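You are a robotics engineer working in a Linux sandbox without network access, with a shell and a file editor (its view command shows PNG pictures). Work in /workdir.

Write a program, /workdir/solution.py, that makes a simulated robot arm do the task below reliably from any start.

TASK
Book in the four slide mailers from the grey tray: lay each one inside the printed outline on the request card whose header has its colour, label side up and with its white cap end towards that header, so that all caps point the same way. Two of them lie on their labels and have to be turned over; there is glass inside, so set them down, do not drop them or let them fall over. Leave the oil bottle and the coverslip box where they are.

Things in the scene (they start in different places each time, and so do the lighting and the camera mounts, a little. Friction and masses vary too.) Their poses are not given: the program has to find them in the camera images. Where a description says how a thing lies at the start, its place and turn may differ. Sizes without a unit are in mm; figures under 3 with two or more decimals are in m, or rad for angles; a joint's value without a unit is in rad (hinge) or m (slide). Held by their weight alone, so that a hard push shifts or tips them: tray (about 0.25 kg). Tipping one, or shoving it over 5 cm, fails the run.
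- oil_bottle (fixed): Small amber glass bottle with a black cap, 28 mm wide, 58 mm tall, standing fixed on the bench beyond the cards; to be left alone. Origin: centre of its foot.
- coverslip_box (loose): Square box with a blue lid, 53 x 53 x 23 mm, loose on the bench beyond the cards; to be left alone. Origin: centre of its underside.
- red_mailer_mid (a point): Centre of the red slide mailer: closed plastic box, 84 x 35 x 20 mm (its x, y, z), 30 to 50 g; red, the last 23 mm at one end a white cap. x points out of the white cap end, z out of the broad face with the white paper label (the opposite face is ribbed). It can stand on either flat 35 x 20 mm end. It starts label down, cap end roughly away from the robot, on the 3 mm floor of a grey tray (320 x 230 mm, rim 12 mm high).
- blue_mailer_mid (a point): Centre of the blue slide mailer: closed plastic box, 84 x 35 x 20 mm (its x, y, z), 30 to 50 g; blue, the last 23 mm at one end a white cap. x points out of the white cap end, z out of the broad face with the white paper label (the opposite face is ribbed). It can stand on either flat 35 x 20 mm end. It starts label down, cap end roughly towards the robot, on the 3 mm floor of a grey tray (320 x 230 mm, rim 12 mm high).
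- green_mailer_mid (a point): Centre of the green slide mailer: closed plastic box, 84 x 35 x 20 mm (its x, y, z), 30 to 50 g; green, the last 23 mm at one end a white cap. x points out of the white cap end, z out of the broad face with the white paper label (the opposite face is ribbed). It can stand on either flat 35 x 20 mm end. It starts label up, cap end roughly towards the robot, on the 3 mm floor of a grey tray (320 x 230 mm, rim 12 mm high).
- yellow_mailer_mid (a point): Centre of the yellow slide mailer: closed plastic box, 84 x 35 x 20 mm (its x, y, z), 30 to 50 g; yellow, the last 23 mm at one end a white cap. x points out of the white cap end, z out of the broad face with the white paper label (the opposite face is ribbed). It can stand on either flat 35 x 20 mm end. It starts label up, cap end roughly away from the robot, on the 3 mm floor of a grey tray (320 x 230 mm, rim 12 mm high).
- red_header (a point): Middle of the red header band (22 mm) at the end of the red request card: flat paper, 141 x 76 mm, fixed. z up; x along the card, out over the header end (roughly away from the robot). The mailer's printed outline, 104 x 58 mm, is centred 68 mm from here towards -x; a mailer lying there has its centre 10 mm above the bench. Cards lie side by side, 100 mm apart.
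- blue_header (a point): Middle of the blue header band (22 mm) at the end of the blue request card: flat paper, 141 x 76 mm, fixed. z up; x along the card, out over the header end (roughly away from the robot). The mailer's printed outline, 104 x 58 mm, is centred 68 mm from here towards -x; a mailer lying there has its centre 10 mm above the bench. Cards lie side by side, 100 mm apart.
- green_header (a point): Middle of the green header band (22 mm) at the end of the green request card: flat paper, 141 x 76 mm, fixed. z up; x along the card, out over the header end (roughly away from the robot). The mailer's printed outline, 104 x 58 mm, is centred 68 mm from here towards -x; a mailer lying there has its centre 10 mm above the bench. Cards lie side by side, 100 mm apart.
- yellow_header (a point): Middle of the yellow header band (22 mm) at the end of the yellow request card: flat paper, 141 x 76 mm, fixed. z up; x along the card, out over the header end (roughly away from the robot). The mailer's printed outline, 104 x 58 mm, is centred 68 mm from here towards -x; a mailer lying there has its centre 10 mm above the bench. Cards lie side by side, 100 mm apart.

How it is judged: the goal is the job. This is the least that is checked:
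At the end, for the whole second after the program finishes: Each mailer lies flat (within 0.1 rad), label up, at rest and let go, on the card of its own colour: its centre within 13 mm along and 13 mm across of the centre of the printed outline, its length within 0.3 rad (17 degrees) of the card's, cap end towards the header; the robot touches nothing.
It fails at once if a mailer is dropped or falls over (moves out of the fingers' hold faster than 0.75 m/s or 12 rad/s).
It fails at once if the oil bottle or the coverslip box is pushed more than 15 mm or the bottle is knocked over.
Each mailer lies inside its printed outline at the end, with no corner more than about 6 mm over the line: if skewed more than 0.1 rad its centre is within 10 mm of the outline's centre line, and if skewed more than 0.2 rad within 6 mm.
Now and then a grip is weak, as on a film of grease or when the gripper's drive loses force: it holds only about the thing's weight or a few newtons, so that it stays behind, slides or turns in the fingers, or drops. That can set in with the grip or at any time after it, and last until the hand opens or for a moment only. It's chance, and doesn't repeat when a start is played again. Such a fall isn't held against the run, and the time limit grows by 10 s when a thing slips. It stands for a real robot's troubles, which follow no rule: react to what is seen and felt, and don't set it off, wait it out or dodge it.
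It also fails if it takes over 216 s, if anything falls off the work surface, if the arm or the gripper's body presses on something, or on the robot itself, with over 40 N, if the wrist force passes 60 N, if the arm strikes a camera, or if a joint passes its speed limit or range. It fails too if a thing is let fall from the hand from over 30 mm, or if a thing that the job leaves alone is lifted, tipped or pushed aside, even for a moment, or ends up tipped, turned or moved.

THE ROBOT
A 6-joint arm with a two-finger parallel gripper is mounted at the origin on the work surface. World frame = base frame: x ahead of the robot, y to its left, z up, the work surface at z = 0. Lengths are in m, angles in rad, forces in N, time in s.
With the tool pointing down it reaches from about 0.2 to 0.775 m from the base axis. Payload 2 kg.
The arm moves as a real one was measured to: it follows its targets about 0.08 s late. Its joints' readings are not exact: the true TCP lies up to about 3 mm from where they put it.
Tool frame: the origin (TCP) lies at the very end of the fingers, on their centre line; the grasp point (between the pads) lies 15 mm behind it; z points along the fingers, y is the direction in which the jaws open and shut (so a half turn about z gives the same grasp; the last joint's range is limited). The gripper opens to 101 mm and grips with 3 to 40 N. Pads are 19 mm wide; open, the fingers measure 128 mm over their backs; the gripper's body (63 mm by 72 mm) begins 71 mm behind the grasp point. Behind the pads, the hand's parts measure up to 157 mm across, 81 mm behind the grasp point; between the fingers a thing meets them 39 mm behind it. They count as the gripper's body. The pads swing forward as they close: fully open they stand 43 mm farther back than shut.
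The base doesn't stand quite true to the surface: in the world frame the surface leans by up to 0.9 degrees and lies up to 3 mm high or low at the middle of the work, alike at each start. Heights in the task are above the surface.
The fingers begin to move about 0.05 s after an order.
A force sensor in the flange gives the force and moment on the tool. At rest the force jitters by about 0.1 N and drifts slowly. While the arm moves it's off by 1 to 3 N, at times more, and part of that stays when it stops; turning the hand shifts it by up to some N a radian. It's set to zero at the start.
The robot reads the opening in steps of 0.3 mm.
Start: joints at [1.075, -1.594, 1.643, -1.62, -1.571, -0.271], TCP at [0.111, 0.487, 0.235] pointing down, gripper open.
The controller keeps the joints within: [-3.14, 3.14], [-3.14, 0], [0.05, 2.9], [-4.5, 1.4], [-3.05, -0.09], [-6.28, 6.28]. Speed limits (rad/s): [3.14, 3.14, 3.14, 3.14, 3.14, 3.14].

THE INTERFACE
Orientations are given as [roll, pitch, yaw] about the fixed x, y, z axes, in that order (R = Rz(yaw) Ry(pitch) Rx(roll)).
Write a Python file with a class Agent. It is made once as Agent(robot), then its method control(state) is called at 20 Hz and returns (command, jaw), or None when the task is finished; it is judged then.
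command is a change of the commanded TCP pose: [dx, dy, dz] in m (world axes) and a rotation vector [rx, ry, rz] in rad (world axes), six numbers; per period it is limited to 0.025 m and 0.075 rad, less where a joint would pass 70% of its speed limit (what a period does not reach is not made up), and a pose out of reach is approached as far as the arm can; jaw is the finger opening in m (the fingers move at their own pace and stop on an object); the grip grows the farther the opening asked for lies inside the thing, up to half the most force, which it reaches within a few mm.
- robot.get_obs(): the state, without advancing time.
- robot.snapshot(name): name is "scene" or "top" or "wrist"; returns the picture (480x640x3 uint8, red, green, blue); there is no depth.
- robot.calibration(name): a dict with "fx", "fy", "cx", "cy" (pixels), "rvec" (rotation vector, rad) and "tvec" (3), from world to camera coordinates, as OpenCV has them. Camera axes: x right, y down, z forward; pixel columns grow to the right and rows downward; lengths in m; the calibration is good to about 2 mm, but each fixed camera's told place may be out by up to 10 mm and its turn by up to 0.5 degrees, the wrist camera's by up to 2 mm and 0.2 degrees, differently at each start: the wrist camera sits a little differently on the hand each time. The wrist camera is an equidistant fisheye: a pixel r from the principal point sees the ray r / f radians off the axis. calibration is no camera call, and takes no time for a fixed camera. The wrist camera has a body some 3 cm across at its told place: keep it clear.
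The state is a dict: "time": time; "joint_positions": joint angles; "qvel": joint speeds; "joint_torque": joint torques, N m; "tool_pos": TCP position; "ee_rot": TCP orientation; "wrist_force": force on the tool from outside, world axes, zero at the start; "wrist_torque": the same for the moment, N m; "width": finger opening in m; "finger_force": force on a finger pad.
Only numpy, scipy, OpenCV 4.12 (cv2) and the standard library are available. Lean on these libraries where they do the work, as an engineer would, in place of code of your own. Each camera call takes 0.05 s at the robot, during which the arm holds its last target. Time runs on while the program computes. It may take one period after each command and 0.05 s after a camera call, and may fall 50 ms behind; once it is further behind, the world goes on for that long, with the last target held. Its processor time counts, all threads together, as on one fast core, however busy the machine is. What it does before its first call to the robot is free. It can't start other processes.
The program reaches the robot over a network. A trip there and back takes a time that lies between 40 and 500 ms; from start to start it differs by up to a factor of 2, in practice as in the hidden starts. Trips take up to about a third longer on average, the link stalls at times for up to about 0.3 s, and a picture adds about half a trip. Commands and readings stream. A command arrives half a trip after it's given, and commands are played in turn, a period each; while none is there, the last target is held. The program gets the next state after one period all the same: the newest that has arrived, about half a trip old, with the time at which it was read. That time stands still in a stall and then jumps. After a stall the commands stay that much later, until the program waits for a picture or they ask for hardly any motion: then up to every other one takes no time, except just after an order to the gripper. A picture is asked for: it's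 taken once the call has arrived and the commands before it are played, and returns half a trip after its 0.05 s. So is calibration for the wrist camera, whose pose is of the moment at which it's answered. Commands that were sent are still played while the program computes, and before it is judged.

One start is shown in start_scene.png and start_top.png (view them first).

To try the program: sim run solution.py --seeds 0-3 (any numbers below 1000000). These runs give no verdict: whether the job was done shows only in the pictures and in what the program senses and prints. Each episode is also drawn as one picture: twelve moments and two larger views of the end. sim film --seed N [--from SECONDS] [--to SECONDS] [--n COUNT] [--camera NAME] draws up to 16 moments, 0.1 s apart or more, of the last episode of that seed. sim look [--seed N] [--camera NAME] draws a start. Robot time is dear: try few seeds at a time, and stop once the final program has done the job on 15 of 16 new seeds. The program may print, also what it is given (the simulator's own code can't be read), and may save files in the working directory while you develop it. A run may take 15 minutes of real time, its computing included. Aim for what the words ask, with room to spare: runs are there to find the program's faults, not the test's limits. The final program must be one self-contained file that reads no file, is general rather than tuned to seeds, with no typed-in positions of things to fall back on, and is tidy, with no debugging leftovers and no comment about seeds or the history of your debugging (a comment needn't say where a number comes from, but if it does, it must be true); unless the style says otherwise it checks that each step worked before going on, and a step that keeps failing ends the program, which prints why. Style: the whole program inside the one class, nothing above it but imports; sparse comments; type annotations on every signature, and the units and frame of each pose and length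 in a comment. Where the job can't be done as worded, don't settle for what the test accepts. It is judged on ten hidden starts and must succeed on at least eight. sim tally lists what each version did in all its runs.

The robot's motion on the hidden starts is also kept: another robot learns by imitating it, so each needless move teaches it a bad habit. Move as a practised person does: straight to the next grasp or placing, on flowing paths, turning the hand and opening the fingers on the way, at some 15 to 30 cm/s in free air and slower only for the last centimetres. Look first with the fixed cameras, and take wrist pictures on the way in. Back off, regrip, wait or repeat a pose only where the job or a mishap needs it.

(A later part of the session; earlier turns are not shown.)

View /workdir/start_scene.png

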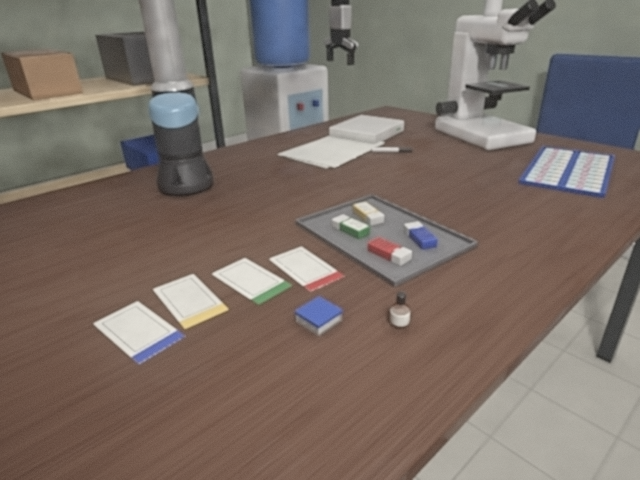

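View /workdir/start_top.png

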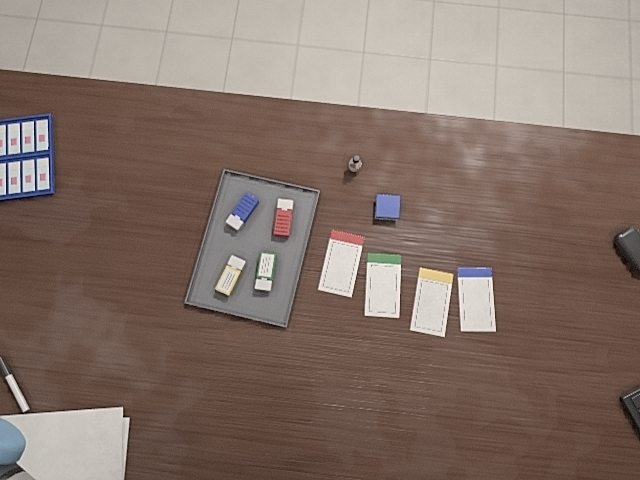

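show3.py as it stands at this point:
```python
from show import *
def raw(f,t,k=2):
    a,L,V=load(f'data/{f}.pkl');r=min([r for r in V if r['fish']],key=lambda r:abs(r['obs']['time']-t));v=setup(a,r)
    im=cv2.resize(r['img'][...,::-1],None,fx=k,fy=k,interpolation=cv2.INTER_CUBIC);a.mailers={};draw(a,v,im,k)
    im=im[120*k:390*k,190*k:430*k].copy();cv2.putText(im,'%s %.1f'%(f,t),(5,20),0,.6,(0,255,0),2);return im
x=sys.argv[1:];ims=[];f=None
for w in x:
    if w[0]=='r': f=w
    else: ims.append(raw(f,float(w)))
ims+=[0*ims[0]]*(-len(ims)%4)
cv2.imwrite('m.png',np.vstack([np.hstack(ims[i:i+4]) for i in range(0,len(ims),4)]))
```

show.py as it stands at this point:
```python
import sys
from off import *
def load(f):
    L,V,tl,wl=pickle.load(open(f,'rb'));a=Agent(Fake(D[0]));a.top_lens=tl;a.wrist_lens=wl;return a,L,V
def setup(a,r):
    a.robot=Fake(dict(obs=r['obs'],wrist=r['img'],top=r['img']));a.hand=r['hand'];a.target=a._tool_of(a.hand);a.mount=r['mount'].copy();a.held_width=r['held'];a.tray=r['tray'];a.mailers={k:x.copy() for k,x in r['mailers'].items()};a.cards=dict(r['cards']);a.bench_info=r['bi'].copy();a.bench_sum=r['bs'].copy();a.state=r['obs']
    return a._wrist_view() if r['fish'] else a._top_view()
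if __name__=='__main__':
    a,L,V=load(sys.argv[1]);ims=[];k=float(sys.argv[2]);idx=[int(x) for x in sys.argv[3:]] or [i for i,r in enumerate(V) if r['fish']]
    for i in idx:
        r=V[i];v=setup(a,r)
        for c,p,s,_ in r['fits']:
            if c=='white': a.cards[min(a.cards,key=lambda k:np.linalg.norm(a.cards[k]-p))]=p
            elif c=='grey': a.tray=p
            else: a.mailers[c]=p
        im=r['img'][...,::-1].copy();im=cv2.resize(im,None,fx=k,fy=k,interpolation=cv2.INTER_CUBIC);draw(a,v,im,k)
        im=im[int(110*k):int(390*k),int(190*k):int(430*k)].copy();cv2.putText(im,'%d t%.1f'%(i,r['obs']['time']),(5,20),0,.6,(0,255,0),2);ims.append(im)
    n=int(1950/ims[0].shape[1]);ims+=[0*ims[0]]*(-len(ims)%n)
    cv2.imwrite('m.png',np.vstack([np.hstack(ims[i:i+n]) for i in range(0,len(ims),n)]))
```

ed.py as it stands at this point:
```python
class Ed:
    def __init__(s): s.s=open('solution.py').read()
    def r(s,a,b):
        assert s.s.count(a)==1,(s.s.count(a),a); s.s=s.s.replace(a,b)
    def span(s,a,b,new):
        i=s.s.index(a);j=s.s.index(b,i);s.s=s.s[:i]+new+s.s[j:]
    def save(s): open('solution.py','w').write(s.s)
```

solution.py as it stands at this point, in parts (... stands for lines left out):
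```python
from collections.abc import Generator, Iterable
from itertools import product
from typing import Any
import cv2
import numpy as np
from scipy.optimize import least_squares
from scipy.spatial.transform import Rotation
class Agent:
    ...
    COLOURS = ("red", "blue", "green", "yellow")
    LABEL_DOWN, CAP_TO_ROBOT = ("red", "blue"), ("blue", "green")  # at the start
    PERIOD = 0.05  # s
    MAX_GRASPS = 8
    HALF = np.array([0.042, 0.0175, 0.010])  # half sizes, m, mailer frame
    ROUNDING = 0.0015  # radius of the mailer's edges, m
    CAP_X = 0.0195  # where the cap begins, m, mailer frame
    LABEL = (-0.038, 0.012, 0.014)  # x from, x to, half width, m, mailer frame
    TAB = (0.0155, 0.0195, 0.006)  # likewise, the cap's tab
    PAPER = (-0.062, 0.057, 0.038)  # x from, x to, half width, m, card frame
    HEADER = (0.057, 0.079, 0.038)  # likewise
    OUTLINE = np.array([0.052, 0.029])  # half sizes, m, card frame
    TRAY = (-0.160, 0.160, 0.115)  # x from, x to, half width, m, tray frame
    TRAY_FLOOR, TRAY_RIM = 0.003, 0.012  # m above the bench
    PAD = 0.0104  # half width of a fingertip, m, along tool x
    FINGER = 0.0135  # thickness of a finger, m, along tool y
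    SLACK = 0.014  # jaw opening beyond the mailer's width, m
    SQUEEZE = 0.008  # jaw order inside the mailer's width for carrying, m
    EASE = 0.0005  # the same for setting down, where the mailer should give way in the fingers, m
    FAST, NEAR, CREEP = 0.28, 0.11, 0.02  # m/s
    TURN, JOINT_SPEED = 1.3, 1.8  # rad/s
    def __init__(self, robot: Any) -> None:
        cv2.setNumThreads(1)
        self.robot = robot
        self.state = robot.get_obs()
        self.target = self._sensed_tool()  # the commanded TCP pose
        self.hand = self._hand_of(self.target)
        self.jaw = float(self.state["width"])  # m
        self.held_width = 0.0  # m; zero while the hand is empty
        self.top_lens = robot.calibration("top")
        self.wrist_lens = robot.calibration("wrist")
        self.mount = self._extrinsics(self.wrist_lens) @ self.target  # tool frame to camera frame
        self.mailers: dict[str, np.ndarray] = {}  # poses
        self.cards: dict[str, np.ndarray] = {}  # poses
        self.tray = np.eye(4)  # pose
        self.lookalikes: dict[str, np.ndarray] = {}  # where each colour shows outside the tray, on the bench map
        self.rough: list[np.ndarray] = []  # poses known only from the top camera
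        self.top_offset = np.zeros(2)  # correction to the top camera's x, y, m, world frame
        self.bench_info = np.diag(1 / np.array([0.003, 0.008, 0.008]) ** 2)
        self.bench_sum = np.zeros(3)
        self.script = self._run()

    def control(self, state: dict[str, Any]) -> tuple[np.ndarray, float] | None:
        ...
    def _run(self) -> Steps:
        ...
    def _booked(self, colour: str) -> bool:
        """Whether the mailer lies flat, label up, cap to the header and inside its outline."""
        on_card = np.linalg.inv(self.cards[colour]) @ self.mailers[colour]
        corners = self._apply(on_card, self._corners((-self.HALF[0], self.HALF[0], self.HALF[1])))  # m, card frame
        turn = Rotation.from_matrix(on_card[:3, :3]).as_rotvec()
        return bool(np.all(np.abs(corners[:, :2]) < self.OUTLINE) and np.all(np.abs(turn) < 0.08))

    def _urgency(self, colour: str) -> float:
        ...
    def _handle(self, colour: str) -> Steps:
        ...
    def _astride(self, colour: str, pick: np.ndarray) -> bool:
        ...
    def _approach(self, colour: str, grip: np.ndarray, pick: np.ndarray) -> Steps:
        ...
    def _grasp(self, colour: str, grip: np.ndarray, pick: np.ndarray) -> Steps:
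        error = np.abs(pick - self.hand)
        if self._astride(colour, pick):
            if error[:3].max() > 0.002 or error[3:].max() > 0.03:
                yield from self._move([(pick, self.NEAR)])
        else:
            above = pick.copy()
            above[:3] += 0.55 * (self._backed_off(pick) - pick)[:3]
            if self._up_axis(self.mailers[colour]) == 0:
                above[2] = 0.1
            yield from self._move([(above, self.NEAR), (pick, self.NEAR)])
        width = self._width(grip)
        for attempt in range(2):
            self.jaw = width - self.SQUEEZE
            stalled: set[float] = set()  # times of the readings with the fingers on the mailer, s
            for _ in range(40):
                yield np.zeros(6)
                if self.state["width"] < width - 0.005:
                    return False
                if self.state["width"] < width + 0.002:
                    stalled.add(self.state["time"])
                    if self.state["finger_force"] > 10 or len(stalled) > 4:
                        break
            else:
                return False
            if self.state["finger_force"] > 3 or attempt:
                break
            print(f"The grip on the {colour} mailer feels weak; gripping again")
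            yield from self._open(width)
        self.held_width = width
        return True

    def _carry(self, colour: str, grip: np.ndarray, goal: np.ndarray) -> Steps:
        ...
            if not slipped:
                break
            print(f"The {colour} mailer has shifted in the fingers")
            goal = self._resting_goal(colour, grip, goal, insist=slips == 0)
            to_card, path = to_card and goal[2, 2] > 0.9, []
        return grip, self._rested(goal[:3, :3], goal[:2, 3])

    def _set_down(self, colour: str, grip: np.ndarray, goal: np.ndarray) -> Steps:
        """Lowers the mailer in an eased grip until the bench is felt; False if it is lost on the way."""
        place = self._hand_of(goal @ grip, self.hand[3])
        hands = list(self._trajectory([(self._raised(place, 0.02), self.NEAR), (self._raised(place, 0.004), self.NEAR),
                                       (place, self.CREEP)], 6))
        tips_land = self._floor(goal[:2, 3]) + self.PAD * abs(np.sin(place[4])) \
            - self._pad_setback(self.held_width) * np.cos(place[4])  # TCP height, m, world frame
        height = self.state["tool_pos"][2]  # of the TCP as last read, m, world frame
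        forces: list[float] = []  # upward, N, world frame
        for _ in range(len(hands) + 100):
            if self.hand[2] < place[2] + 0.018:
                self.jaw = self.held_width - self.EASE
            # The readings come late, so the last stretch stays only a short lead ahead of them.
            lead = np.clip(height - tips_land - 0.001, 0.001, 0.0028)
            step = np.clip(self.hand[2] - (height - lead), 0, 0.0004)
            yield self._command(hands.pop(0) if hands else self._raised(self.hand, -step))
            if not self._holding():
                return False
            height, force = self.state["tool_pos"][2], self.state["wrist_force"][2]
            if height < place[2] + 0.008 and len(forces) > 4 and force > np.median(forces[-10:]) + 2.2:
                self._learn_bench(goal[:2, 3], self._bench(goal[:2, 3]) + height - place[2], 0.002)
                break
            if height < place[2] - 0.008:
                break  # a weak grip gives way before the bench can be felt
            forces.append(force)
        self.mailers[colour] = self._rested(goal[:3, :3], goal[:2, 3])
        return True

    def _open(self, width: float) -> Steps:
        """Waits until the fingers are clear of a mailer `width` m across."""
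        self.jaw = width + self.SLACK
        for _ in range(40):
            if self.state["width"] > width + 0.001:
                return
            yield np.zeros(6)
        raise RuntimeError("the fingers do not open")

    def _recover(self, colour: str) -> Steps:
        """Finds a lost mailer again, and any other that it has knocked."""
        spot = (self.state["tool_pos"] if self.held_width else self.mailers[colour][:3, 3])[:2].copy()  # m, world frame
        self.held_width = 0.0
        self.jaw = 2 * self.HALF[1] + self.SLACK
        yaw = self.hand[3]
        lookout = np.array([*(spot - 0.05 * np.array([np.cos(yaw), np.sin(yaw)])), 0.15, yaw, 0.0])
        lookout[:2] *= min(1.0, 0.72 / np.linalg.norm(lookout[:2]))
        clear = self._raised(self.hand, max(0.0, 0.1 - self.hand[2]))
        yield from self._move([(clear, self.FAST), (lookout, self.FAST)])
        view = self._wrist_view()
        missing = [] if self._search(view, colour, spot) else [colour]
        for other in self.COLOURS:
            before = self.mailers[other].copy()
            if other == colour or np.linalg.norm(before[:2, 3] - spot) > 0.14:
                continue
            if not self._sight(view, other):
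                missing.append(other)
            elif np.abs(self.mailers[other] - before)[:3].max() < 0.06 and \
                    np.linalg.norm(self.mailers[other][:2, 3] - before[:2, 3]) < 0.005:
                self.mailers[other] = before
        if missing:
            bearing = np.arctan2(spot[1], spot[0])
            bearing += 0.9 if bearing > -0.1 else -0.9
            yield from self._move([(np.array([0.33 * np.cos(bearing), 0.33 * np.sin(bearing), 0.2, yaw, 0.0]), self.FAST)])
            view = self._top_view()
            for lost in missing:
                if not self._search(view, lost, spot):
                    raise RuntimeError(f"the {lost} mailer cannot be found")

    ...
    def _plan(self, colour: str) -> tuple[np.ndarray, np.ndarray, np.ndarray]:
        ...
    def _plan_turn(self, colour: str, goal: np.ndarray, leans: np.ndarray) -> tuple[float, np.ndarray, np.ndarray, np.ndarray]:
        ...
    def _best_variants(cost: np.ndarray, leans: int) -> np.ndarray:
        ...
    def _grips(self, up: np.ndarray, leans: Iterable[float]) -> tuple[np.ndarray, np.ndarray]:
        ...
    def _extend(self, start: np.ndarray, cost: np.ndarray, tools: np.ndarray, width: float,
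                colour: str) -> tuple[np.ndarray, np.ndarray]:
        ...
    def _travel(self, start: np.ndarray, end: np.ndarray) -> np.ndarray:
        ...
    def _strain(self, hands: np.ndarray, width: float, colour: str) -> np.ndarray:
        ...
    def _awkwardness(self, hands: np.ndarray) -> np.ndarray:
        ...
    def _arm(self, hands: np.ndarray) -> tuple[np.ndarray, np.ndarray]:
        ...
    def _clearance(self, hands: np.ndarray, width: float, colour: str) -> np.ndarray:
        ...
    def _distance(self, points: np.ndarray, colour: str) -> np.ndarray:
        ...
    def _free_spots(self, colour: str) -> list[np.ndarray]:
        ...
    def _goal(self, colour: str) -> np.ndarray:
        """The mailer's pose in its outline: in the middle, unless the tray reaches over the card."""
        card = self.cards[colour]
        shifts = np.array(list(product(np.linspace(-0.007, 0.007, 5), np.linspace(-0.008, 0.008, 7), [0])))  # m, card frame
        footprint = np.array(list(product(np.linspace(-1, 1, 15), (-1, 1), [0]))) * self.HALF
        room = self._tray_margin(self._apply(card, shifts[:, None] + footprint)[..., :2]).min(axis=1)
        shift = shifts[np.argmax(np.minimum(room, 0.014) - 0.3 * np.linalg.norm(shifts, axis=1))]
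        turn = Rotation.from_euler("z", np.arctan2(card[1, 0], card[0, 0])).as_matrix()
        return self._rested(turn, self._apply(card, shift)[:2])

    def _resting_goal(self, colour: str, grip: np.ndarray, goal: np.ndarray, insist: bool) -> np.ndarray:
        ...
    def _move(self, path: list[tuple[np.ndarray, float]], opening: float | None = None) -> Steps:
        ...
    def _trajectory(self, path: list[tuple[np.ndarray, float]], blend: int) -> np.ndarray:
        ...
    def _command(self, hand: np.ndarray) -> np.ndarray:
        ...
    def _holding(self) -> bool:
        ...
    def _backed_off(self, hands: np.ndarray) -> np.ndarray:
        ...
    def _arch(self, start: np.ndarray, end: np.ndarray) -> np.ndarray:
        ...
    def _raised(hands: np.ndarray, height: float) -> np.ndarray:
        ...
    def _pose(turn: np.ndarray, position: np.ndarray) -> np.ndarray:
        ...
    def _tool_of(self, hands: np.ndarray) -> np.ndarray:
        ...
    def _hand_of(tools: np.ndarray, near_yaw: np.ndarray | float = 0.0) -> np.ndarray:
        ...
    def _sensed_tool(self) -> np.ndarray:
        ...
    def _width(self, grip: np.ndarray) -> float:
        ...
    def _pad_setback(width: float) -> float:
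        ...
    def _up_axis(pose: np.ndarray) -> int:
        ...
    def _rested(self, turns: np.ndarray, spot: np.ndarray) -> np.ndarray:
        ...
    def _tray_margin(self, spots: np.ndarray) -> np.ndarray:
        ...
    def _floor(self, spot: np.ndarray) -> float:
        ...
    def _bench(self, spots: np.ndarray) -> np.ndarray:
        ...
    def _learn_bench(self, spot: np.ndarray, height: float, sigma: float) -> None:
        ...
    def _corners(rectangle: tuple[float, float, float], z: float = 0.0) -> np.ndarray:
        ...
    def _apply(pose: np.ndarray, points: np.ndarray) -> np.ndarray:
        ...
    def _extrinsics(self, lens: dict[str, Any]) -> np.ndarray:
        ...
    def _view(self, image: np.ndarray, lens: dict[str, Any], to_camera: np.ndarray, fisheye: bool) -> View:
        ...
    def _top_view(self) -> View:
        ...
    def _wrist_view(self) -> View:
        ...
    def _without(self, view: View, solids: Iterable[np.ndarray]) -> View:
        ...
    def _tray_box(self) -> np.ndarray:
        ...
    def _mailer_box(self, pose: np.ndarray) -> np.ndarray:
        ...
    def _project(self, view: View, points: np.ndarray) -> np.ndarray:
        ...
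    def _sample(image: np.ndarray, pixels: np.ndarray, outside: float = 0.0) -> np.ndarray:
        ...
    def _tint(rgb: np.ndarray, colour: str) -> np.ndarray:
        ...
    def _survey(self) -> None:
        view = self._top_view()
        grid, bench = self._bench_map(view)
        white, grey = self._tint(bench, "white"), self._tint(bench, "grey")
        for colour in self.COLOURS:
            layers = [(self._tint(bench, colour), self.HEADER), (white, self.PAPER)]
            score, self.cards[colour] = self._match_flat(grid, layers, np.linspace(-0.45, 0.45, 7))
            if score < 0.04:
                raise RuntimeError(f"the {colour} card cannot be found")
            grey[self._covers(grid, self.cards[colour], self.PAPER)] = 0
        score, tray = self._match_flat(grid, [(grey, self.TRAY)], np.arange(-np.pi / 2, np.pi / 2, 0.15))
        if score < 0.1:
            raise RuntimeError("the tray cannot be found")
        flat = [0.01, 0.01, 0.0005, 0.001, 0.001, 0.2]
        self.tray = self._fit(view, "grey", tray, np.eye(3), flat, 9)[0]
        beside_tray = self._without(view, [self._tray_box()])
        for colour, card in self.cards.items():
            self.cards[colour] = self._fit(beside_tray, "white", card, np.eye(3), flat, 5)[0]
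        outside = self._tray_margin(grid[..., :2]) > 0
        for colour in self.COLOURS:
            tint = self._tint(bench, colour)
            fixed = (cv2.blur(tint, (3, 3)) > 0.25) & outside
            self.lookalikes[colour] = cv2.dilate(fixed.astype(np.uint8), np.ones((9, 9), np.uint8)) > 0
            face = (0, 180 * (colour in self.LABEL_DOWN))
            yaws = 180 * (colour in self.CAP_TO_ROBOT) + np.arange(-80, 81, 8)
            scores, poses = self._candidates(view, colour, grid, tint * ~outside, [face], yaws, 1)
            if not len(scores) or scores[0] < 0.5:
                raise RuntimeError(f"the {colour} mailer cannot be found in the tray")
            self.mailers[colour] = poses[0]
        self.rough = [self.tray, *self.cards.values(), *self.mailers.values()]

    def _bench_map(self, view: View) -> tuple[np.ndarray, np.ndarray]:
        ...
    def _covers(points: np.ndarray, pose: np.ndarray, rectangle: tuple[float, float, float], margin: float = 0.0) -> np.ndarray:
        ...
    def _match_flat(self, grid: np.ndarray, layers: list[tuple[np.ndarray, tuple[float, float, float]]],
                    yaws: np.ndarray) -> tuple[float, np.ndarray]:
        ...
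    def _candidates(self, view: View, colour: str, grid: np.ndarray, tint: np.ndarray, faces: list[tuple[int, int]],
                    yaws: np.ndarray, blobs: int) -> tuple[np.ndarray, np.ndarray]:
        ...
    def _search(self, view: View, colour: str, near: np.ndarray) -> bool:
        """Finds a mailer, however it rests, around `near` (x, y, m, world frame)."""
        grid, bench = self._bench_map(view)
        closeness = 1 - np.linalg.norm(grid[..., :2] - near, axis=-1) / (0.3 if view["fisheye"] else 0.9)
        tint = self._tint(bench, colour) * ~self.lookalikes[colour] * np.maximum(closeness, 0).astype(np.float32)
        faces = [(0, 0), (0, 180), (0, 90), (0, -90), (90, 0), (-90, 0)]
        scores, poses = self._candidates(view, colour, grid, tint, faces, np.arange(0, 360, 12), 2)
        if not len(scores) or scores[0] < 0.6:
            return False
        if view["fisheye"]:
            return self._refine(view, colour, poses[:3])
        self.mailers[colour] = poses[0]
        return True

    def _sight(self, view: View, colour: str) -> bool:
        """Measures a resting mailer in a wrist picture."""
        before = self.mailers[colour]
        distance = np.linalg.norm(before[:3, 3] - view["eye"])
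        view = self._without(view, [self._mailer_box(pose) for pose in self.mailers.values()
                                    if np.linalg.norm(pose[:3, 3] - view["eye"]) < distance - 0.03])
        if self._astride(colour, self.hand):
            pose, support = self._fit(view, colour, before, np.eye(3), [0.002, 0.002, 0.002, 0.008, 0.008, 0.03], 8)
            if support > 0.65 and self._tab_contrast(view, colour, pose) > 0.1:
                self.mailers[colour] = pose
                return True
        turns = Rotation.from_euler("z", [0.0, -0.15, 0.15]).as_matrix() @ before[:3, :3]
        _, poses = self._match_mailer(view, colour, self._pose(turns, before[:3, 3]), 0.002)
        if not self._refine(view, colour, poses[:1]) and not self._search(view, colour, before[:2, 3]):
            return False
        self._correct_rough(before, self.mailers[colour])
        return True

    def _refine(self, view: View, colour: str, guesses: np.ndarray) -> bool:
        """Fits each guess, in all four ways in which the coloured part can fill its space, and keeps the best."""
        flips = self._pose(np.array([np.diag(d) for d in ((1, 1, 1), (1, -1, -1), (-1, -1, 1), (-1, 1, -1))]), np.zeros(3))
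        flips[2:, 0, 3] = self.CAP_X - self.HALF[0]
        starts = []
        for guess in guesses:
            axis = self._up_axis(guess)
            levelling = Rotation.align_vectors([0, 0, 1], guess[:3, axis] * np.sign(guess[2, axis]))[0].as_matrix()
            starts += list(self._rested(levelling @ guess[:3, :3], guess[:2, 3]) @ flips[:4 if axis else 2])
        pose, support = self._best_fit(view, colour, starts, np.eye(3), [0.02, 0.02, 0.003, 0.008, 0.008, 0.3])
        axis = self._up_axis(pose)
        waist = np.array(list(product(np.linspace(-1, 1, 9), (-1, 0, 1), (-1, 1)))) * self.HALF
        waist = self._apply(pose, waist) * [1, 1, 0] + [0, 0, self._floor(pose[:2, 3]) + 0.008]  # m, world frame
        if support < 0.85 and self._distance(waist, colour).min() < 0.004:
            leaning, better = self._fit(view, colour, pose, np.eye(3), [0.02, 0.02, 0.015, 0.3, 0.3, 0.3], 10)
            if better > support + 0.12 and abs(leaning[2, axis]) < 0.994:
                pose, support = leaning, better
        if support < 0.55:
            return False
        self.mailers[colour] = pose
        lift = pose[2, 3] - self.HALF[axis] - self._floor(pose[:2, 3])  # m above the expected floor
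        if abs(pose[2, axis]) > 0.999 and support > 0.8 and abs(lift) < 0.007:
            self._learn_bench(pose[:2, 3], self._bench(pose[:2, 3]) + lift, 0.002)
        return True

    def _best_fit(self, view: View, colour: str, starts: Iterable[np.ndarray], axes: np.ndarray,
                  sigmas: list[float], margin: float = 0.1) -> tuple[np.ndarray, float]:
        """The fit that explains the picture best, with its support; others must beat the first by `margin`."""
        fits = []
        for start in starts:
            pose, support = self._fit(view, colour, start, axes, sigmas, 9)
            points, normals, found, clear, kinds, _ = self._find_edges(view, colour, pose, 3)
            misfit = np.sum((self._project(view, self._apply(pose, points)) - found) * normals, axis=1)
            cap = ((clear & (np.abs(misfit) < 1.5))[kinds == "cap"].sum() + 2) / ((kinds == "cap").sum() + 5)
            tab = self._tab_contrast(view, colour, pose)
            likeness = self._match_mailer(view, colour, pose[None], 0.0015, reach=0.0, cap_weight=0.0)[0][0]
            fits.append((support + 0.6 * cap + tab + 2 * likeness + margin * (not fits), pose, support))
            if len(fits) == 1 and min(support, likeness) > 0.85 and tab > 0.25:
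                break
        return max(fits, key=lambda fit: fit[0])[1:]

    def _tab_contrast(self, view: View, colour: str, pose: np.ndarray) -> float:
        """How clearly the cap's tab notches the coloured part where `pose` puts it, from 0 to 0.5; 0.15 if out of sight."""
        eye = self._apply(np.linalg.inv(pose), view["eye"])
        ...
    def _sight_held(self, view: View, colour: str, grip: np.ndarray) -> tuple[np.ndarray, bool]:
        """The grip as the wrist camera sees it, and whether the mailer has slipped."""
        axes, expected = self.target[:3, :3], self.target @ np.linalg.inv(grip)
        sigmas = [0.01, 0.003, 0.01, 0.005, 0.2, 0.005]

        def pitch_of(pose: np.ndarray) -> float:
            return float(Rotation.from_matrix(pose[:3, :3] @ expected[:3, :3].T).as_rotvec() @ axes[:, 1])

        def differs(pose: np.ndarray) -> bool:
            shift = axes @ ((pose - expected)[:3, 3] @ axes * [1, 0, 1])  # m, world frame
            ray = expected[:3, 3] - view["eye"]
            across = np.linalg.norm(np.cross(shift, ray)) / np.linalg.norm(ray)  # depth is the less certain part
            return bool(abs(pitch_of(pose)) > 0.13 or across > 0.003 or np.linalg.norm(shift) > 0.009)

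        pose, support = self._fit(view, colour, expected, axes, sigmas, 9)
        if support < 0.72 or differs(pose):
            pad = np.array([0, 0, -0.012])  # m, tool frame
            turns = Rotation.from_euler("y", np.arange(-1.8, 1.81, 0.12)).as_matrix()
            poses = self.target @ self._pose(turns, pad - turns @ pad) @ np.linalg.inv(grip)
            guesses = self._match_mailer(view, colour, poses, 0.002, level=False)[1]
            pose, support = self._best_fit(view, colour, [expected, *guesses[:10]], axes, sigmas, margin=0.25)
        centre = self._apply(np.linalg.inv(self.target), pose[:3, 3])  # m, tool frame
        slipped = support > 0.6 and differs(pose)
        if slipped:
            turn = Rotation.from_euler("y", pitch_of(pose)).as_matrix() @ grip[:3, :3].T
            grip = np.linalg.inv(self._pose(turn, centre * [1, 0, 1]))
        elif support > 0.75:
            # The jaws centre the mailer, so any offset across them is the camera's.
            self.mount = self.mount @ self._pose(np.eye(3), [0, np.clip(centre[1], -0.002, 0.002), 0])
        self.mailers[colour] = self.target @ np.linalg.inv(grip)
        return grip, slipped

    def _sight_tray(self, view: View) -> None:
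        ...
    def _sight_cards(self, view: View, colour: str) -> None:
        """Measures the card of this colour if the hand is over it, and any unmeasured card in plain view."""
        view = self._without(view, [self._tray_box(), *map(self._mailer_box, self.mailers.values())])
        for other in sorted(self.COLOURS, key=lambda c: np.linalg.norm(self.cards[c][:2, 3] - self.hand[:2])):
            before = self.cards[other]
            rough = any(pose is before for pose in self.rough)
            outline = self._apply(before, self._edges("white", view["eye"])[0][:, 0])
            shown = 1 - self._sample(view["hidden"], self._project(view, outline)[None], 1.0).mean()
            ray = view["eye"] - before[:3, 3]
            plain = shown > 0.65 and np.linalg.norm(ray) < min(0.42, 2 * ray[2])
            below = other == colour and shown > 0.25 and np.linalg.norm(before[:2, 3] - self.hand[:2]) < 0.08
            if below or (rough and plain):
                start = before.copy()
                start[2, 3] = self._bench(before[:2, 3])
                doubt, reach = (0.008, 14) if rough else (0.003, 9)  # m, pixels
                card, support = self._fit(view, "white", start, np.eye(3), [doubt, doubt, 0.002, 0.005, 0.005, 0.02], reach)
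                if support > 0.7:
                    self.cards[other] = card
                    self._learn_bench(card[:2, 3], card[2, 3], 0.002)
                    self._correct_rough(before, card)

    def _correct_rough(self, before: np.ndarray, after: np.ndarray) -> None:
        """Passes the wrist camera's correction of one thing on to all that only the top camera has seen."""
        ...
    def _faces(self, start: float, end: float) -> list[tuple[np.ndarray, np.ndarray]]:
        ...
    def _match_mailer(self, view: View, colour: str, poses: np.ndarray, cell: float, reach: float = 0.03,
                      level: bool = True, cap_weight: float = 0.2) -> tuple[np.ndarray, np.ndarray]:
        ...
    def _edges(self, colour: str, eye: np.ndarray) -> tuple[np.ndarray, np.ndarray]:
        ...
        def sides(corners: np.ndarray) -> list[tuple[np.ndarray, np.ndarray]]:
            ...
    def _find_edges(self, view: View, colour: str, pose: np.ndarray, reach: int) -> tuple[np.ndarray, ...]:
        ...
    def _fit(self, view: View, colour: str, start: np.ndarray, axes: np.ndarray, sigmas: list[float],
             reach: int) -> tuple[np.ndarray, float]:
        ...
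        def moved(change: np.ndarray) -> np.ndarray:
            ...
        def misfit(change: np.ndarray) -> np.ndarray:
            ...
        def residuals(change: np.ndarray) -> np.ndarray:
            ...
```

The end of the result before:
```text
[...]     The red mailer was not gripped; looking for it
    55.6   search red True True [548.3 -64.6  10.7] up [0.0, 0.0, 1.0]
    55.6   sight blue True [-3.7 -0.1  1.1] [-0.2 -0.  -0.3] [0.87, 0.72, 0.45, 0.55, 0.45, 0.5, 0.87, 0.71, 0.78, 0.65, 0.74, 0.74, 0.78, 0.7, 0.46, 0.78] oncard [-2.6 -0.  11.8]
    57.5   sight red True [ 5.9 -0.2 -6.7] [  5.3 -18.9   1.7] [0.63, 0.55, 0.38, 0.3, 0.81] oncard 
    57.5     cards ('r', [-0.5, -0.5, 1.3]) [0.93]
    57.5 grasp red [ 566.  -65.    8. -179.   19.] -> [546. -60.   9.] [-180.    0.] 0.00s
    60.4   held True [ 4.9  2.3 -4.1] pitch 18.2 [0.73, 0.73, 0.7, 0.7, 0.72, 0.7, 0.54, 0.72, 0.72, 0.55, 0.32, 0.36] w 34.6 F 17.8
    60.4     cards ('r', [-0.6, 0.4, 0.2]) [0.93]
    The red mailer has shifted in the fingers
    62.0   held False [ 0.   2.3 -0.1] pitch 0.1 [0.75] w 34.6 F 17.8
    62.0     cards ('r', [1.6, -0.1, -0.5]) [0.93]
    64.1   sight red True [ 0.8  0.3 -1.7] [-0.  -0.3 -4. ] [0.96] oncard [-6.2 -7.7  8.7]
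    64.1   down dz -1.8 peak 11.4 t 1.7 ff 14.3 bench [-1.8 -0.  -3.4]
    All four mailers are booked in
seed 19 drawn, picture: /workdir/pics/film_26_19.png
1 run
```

```bash
cd /workdir; python3 show3.py r124 46.5 48.1 49.2 57.5 60.4 64.1 r59925 32.2 42.5
cat > ev4.py <<'E'
from show import *
from scipy.spatial.transform import Rotation as R
I=np.linalg.inv;rng=np.random.default_rng(0);G=[];B=[]
for f in sorted(glob.glob('data/r*.pkl')):
    a,L,V=load(f)
    for i,r in enumerate(V):
        if not r['fish'] or not r['held'] or V[i-1].get('held') or ('r124' in f and i>16): continue
        c=r['fits'][0][0];v=setup(a,r);g=r['grip']
        for ang in (0,.25,-.25,-.4,.5,.8,-1.3):
            T=R.from_euler('y',ang).as_matrix();pad=np.array([0,0,-.012])
            e=a.target@a._pose(T,pad-T@pad)@I(g);e[2,3]+=rng.uniform(0,.008)*(ang!=0)
            p,s=a._fit(v,c,e,a.target[:3,:3],[.01,.003,.01,.005,.2,.005],9)
            pit=R.from_matrix(p[:3,:3]@e[:3,:3].T).magnitude();sh=(p-e)[:3,3];sh-=a.target[:3,1]*(sh@a.target[:3,1]);ray=e[:3,3]-v['eye'];ray/=np.linalg.norm(ray);ac=np.linalg.norm(np.cross(sh,ray))
            lk=a._match_mailer(v,c,p[None],.0015,reach=0.,cap_weight=0.)[0][0]
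            (B if ang else G).append([s,lk,pit,ac*1e3,np.linalg.norm(sh)*1e3,ang])
G=np.array(G);B=np.array(B);print(len(G),len(B));print(G[np.argsort(G[:,0]+G[:,1])[:10]]);print(G.max(0))
m=(B[:,2]<.13)&(B[:,3]<3)&(B[:,4]<9)&(B[:,0]>.45);print(B[m])
E
python3 ev4.py
```

View /workdir/m.png

```text
62 372
[[0.5   0.913 0.059 2.246 2.269 0.   ]
 [0.738 0.765 0.004 0.286 1.689 0.   ]
 [0.791 0.73  0.014 0.881 1.03  0.   ]
 [0.754 0.78  0.013 0.577 0.724 0.   ]
 [0.75  0.792 0.013 0.152 0.232 0.   ]
 [0.785 0.766 0.019 0.282 1.37  0.   ]
 [0.667 0.899 0.064 1.999 2.006 0.   ]
 [0.849 0.777 0.03  0.775 1.049 0.   ]
 [0.778 0.851 0.075 0.862 0.951 0.   ]
 [0.809 0.827 0.01  0.632 2.107 0.   ]]
[0.985 0.966 0.219 2.246 4.804 0.   ]
[[ 0.519  0.783  0.074  0.546  8.736  0.25 ]
 [ 0.556  0.871  0.017  0.572  0.97  -0.25 ]
 [ 0.509  0.532  0.007  0.371  8.409 -0.4  ]
 [ 0.5    0.     0.005  0.919  2.875 -1.3  ]
 [ 0.55   0.695  0.08   0.559  2.675 -1.3  ]
 [ 0.657  0.157  0.071  2.046  2.065  0.25 ]
 [ 0.672  0.734  0.022  2.813  6.113 -0.25 ]
 [ 0.513  0.221  0.126  2.58   7.92  -1.3  ]
 [ 0.63   0.791  0.032  0.611  8.706 -0.25 ]
 [ 0.786  0.515  0.015  1.534  1.562 -1.3  ]
 [ 0.611  0.731  0.034  2.202  4.649  0.25 ]
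 [ 0.509  0.862  0.002  0.852  2.446 -0.25 ]
 [ 0.857  0.856  0.096  1.94   4.544 -0.25 ]
 [ 0.5    0.636  0.003  0.283  2.279 -1.3  ]
 [ 0.7    0.875  0.123  2.967  6.023 -0.25 ]
 [ 0.557  0.     0.019  0.551  7.112  0.8  ]
 [ 0.5    0.     0.019  1.195  1.198 -1.3  ]
 [ 0.5    0.218  0.106  2.412  4.954  0.5  ]
 [ 0.875  0.948  0.097  1.602  1.977 -0.4  ]
 [ 0.685  0.743  0.109  1.282  3.884  0.25 ]
 [ 0.586 -0.     0.028  0.757  2.489  0.5  ]
 [ 0.512  0.835  0.071  1.416  2.049  0.25 ]
 [ 0.566  0.886  0.005  0.551  3.835 -0.25 ]
 [ 0.9    0.931  0.023  0.236  5.939 -0.25 ]
 [ 0.758  0.356  0.1    0.83   6.663  0.25 ]
 [ 0.95   0.939  0.019  2.949  5.705 -0.25 ]
 [ 0.5    0.     0.001  0.054  0.964  0.5  ]]
```

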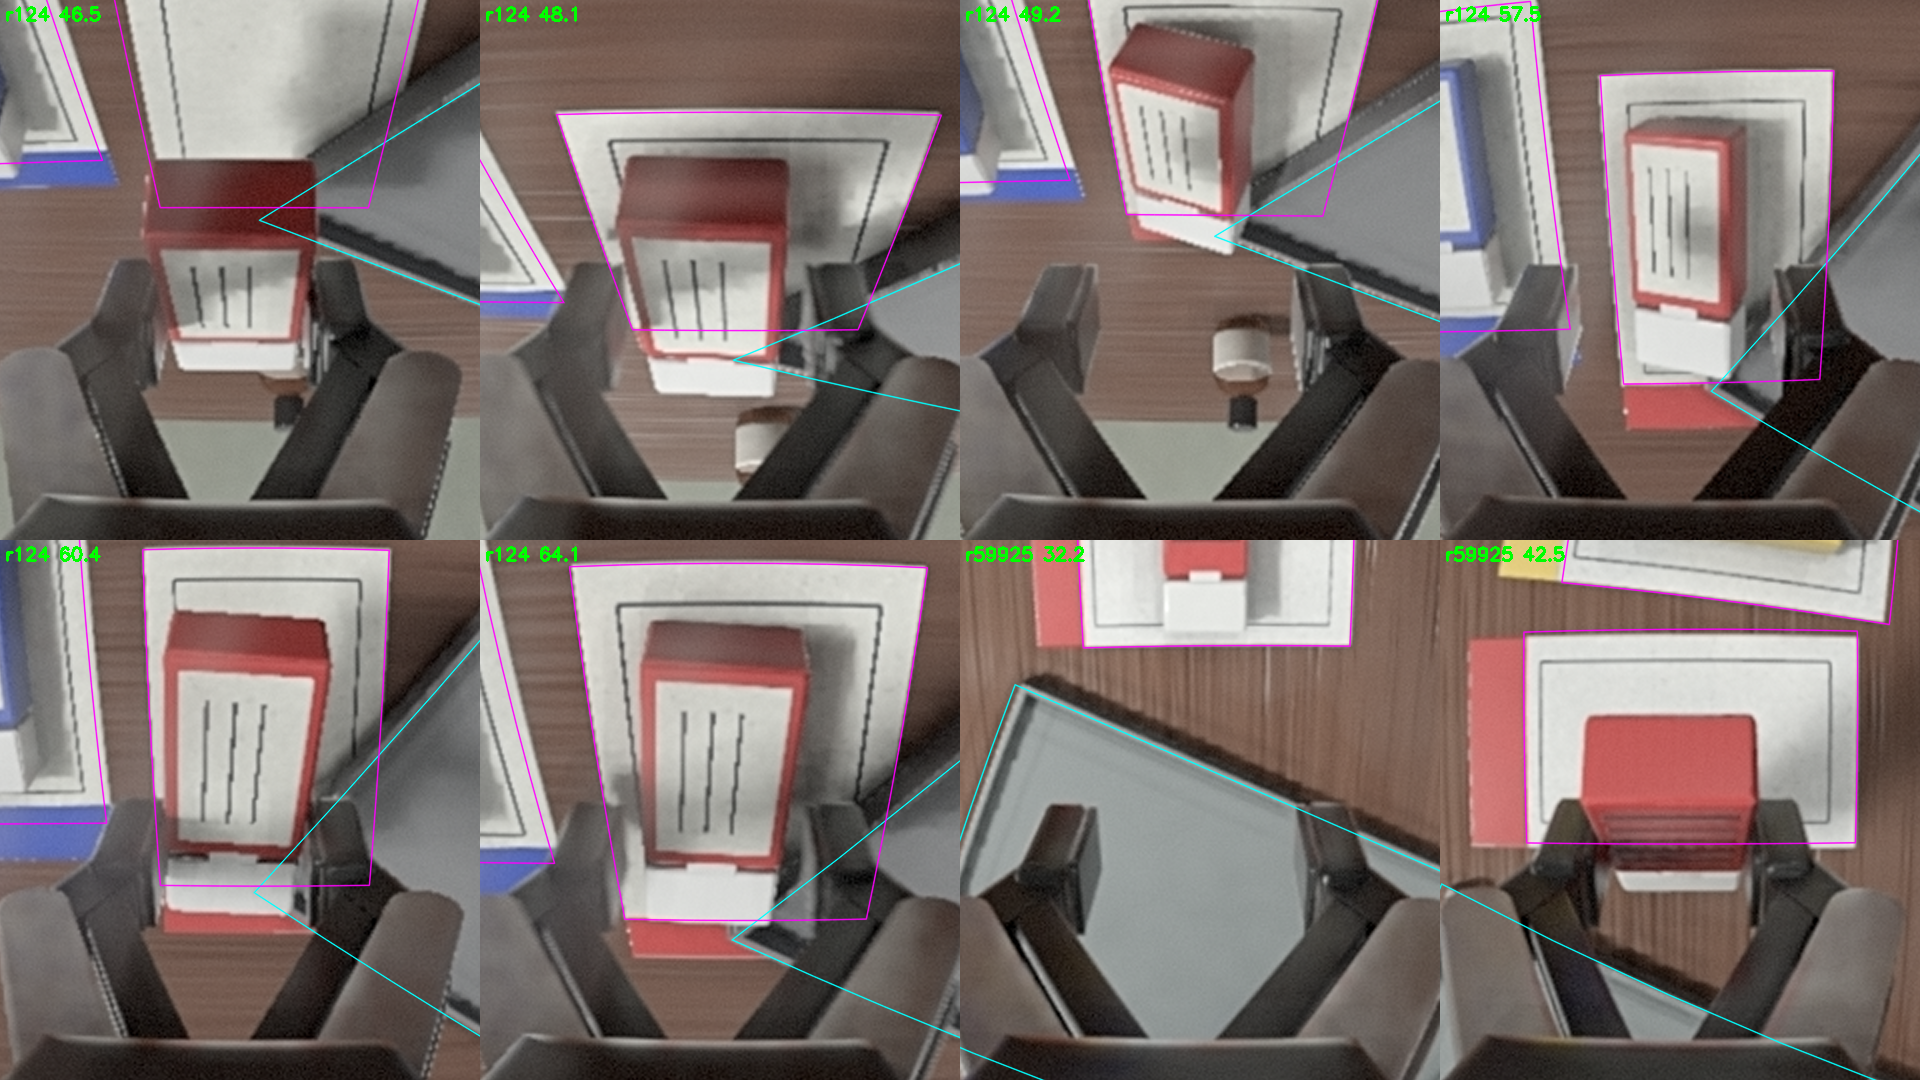

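```bash
cd /workdir; python3 - <<'E'
from ed import Ed
e=Ed()
e.r('''        if support < 0.72 or differs(pose):''','''        if support < 0.45 or differs(pose) or self._likeness(view, colour, pose) < 0.68:
            margin = 0.25 if differs(pose) else 0.6''')
e.r('''            pose, support = self._best_fit(view, colour, [expected, *guesses[:10]], axes, sigmas, margin=0.25)''','''            _, pose, support = self._best_fit(view, colour, [expected, *guesses[:10]], axes, sigmas, margin)''')
e.r('''margin: float = 0.1) -> tuple[np.ndarray, float]:
        """The fit that explains the picture best, with its support; others must beat the first by `margin`."""''','''margin: float = 0.1) -> tuple[float, np.ndarray, float]:
        """Evidence, pose and support of the fit that explains the picture best; others must beat the first by `margin`."""''')
e.r('''            tab = self._tab_contrast(view, colour, pose)
            likeness = self._match_mailer(view, colour, pose[None], 0.0015, reach=0.0, cap_weight=0.0)[0][0]
''','''            tab, likeness = self._tab_contrast(view, colour, pose), self._likeness(view, colour, pose)
''')
e.r('''        return max(fits, key=lambda fit: fit[0])[1:]
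''','''        return max(fits, key=lambda fit: fit[0])

    def _likeness(self, view: View, colour: str, pose: np.ndarray) -> float:
        return float(self._match_mailer(view, colour, pose[None], 0.0015, reach=0.0, cap_weight=0.0)[0][0])
''')
e.span("        pose, support = self._best_fit(view, colour, starts","        if support < 0.55:",'''        evidence, pose, support = self._best_fit(view, colour, starts, np.eye(3), [0.02, 0.02, 0.003, 0.008, 0.008, 0.3], 0.2)
        waist = self._apply(pose, np.array(list(product(np.linspace(-1, 1, 9), (-1, 0, 1), (-1, 1)))) * self.HALF)
        waist[:, 2] = self._floor(pose[:2, 3]) + 0.008  # m, world frame
        if support < 0.85 and self._distance(waist, colour).min() < 0.005:
            # It may be leaning on the rim or on another mailer.
            tilts = Rotation.from_rotvec([[0, 0, 0], [0.3, 0, 0], [-0.3, 0, 0], [0, 0.2, 0], [0, -0.2, 0]]).as_matrix()
            tilted = [start @ self._pose(tilt, np.zeros(3)) for start in (pose, starts[0]) for tilt in tilts]
            better, leaning, held = self._best_fit(view, colour, tilted, np.eye(3), [0.02, 0.02, 0.01, 0.3, 0.3, 0.3], 0.0)
            if better > evidence - 0.1 and held > support + 0.1 and np.abs(leaning[2, :3]).max() < 0.994:
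                pose, support = leaning, held
        axis = self._up_axis(pose)
''')
e.r('''        self.mailers[colour] = pose
        lift =''','''        self.mailers[colour] = pose
        if support < 0.7 or abs(pose[2, axis]) < 0.994:
            self.doubtful.add(colour)
        lift =''')
e.r('''        self.lookalikes:''','''        self.doubtful: set[str] = set()  # mailers whose pose is not well known
        self.lookalikes:''')
e.r('''        if not self._refine(view, colour, poses[:1]) and not self._search(view, colour, before[:2, 3]):
            return False''','''        if not self._refine(view, colour, poses[:1]):
            return False''')
e.r('''            if not self._sight(view, other):
                missing''','''            if not self._sight(view, other) and not self._search(view, other, before[:2, 3]):
                missing''')
e.r('''                self.mailers[other] = before
''','''                self.mailers[other] = before
                self.doubtful.discard(other)
''')
e.r('''                    self._correct_rough(before, card)
''','''                    self._correct_rough(before, card)
                    if not rough and self._tray_margin(outline[:, :2]).min() < 0.01:
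                        self.tray[:2, 3] += card[:2, 3] - before[:2, 3]  # the gap between the two is known best
''')
e.r("np.linspace(-0.007, 0.007, 5), np.linspace(-0.008, 0.008, 7)","np.linspace(-0.008, 0.008, 5), np.linspace(-0.0096, 0.0096, 7)")
e.r("np.abs(corners[:, :2]) < self.OUTLINE)","np.abs(corners[:, :2]) < self.OUTLINE + 0.001)")
# shared guarded descent
e.span("    def _set_down","    def _open",'''    def _set_down(self, colour: str, grip: np.ndarray, goal: np.ndarray) -> Steps:
        """Lowers the mailer in an eased grip until the bench is felt; False if it is lost on the way."""
        place = self._hand_of(goal @ grip, self.hand[3])
        tips_land = self._floor(goal[:2, 3]) + self.PAD * abs(np.sin(place[4])) \\
            - self._pad_setback(self.held_width) * np.cos(place[4])  # TCP height, m, world frame
        path = [(self._raised(place, 0.02), self.NEAR), (self._raised(place, 0.004), self.NEAR), (place, self.CREEP)]
        # A weak grip gives way before the bench can be felt, so the descent also ends a little past it.
        touch = yield from self._feel_down(path, place[2] - 0.008, tips_land)
        if not self._holding():
            return False
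        if touch is not None and abs(touch - place[2]) < 0.005:
            self._learn_bench(goal[:2, 3], self._bench(goal[:2, 3]) + touch - place[2], 0.002)
        self.mailers[colour] = self._rested(goal[:3, :3], goal[:2, 3])
        return True

    def _feel_down(self, path: list[tuple[np.ndarray, float]], bottom: float, tips_land: float) -> Steps:
        """Runs the path and creeps on down to `bottom`; returns the height at which something is felt, or None.

        Heights are the TCP's, m, world frame; the fingertips may meet something hard at `tips_land`.
        """
        hands, path_end = list(self._trajectory(path, 6)), path[-1][0][2]
        height = self.state["tool_pos"][2]
        forces: list[float] = []  # upward, N, world frame
        for _ in range(len(hands) + 300):
            if self.held_width and self.hand[2] < path_end + 0.018:
                self.jaw = self.held_width - self.EASE
            # The readings come late, so the creep stays only a short lead ahead of them.
            lead = np.clip(height - tips_land - 0.001, 0.0012, 0.0028)
            step = np.clip(self.hand[2] - max(height - lead, bottom), 0, 0.0004)
            yield self._command(hands.pop(0) if hands else self._raised(self.hand, -step))
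            height, force = self.state["tool_pos"][2], self.state["wrist_force"][2]
            if height < path_end + 0.008 and len(forces) > 4 and force > np.median(forces[-10:]) + 2.2:
                return height
            if height < bottom + 0.0004 or (self.held_width and not self._holding()):
                break
            forces.append(force)
        return None

''')
e.r('''        else:
            above = pick.copy()
''','''        elif colour in self.doubtful and self._up_axis(self.mailers[colour]) != 0:
            over = self._raised(pick, self._mailer_box(self.mailers[colour])[:, 2].max() + 0.003 - pick[2])
            if (yield from self._feel_down([(over, self.NEAR)], pick[2], over[2])) is not None:
                return False
        else:
            above = pick.copy()
''')
e.r('''        self.held_width = width
        return True''','''        self.held_width = width
        self.doubtful.discard(colour)
        return True''')
e.save()
E
python3 ev2.py | grep -E "^held|^[0-9]|^refine|^search" | grep -E " (red|blue|green|yellow) 0 |^[0-9]|^search"; sh dev.sh 7 | cut -c1-190; sh dev.sh 19 | cut -c1-190 | tail -22
```

```text
refine data/r124.pkl 16 red 0 True 0.7 [0.99 1.   0.99 1.  ]
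refine data/r124.pkl 17 red 0 True 0.7 [1.   0.95 0.95 1.  ]
refine data/r124.pkl 19 red 0 True 0.0 [1.   0.95 0.94 1.  ]
search data/r124.pkl 19 red True [-0.005  0.003  0.007] [0.046 0.325 0.944]
held data/r124.pkl 20 red 0 True 18 [ 5.  0. -4.] 0.0
refine data/r22530.pkl 14 red 0 True 1.0 [1.   0.93 0.93 1.  ]
refine data/r4254.pkl 9 yellow 0 True 0.0 [0.98 1.   0.98 1.  ]
search data/r4254.pkl 9 yellow True [-0.001 -0.001  0.004] [0.192 0.017 0.981]
refine data/r4254.pkl 11 yellow 0 True 0.0 [0.99 1.   0.99 1.  ]
search data/r4254.pkl 11 yellow True [-0.001 -0.001  0.002] [0.171 0.02  0.985]
held data/r4254.pkl 12 yellow 0 True 13 [-1.  0. -1.] 0.0
refine data/r59925.pkl 11 red 0 False 1.0 [1. 1. 1. 1.]
61 345 3 46
seed 7: ran (48.48 s, 0.51 s of it while the program computed)
  peaks (forces smoothed over 0.04 s; joint_speed as a share of its limit): {'wrist_N': 14.88, 'joint_speed': 0.53}
  printed:
    /workdir/data/r59925.pkl
    3.3   sight green True [ 3.8  0.2 -1.3] [-0.1 -0.1  2.5] [0.99] oncard 
    3.3   tray [ 1.9 -0.9 -2.8] 0.94
    3.3     cards ('r', [-3.5, 1.2, -0.6]) [0.96]
    3.3 grasp green [461. 155.   4.  -6.  -0.] -> [ 552. -354.   10.] [-184.    0.] 0.00s
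    8.0   held False [-1.1  0.7  1.9] pitch -0.3 [0.98] w 34.4 F 18.8
    8.0     cards ('b', [1.1, -0.3, -0.1]) ('g', [-5.6, 0.1, -0.3]) ('y', [1.9, 0.1, -1.3]) [0.93, 0.97, 0.97]
    9.3   sight green True [ 1.1 -0.3 -0.1] [-0.  -0.2  0.4] [0.96] oncard [ 1.1 -0.2 10.3]
    9.3   down dz 1.6 peak 14.0 t 1.1 ff 7.3 bench [-0.8  0.3 -2.4]
    12.1   sight yellow True [ 1.3  0.5 -0.9] [ 0.   0.  -4.4] [0.99] oncard 
    12.1 grasp yellow [ 570.  103.    4. -208.   -0.] -> [ 525. -146.   10.] [-187.    0.] 0.00s
    15.4   held False [-0.1  0.   0.8] pitch -0.4 [0.92] w 34.4 F 19.6
    15.4     cards ('y', [-1.5, 0.0, 0.1]) [0.93]
    17.0   sight yellow True [ 0.2 -0.  -0.6] [-0.  -0.   0.3] [0.91] oncard [ 0.2  0.  10.1]
    17.0   down dz -0.2 peak 14.1 t 1.4 ff 7.3 bench [-0.9  0.4 -2.3]
    19.2   sight red True [ 1.1  0.3 -3.6] [-0.2 -0.5  0.2] [0.97] oncard 
    19.2 grasp red [ 604.  165.   10. -212.   47.] -> [542. -57.  41.] [-90. -44.] 0.02s
    23.6   held False [ 2.  -0.3  1.1] pitch 3.5 [0.5] w 34.4 F 21.3
    23.6     cards ('r', [-1.4, -2.7, 1.4]) [0.91]
    24.9   down dz -0.1 peak 14.4 t 1.4 ff 7.5 bench [-1.  -1.4 -3.7]
    27.1   sight red True [ 0.5  0.3 -2.4] [ 0.  -0.2  0.1] [0.71] oncard 
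    27.1     cards ('r', [-1.2, -0.0, -2.3]) [0.93]
    27.1 grasp red [543. -55.  32. -90.  58.] -> [540. -59.   9.] [  0. -32.] 0.00s
    30.4   held False [0.6 0.  0.3] pitch -0.8 [0.97] w 34.1 F 20.1
    31.8   sight red True [ 1.2 -0.   0.3] [0.  0.1 0.6] [0.97] oncard [ 1.2 -0.  11. ]
    31.8   down dz 0.8 peak 7.5 t 1.1 ff 6.5 bench [-1.  -1.4 -3.7]
    34.0   sight blue True [ 2.4  0.9 -1.5] [-0.1 -0.2 -1.1] [0.77, 0.6, 0.62, 0.46] oncard 
    34.0 grasp blue [510. 229.  12. -33. -46.] -> [502. 234.  43.] [-30.  44.] 0.02s
    37.5   held False [-0.5 -0.   3.2] pitch 4.8 [0.95] w 34.1 F 20.7
    39.0   down dz -1.3 peak 14.0 t 1.5 ff 6.8 bench [-1.2 -1.  -4.5]
    41.1   sight blue True [ 1.6 -1.1  1. ] [ 0.   0.  -0.2] [0.94] oncard 
    41.1 grasp blue [506. 232.  37. -30. -58.] -> [ 527. -254.   10.] [-0. 32.] 0.00s
    44.2   held False [-0.1 -0.1 -0.7] pitch -0.8 [0.93] w 34.1 F 21.5
    44.2     cards ('b', [2.7, -0.8, -0.1]) [0.94]
    46.2   sight blue True [ 0.9 -0.1 -1.7] [-0.   0.5  0. ] [0.92] oncard [ 0.9 -0.1  8.1]
    46.2   down dz -2.9 peak 12.6 t 1.6 ff 7.1 bench [-1.3 -0.8 -3.6]
    All four mailers are booked in
seed 7 drawn, picture: /workdir/pics/film_27_7.png
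1 run
    25.9   sight blue True [ 0.2 -0.5 -4.7] [ 0.3  0.1 -2.6] [0.85] oncard 
    25.9 grasp blue [473. 129.   9. -51.  46.] -> [479. 122.  43.] [-58. -44.] 0.02s
    29.7   held False [-0.8  0.   2.1] pitch 0.3 [0.92] w 34.4 F 18.5
    31.5   down dz -0.7 peak 14.3 t 1.8 ff 7.5 bench [-1.4  3.8 -1. ]
    33.6   sight blue True [-0.1  1.2 -2.4] [0.2 0.1 0.3] [0.97] oncard 
    33.6 grasp blue [479. 123.  33. -58.  51.] -> [ 529. -147.    9.] [  2. -39.] 0.01s
    37.0   held False [ 1.1  0.2 -1. ] pitch -1.6 [0.94] w 34.1 F 19.6
    38.7   sight blue True [1.  0.  0.1] [-0.   0.1 -0. ] [0.93] oncard [ 1.   0.  10.4]
    38.7   down dz 0.5 peak 5.5 t 1.2 ff 6.8 bench [-1.4  3.7 -1.1]
    41.0   sight red True [ 4.1 -4.  -0.9] [-0.1 -0.1  3.1] [0.95] oncard 
    41.0 grasp red [647. 129.  13. -29. -46.] -> [639. 133.  44.] [-90.  44.] 0.02s
    45.0   held False [-0.3 -0.3  1.5] pitch 1.9 [0.95] w 34.1 F 21.1
    46.9   down dz -2.9 peak 13.3 t 1.9 ff 7.0 bench [-1.4  1.3 -1.6]
    49.0   sight red True [ 1.1 -2.5  1.4] [-0.5 -0.5 -0.3] [0.99] oncard 
    49.0 grasp red [640. 130.  37. -90. -51.] -> [552. -63.   9.] [-180.   39.] 0.00s
    52.7   held False [-0.3  0.2  0.2] pitch -0.1 [0.93] w 34.4 F 20.8
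    52.7     cards ('r', [-5.1, 2.2, -1.1]) [0.93]
    55.3   sight red True [ 0.4 -0.3 -2.4] [-0.  -0.3 -0.2] [0.97] oncard [-7.6 -9.9  9.1]
    55.3   down dz -3.2 peak 8.1 t 2.0 ff 7.8 bench [-1.7  0.9 -1.4]
    All four mailers are booked in
seed 19 drawn, picture: /workdir/pics/film_28_19.png
1 run
```

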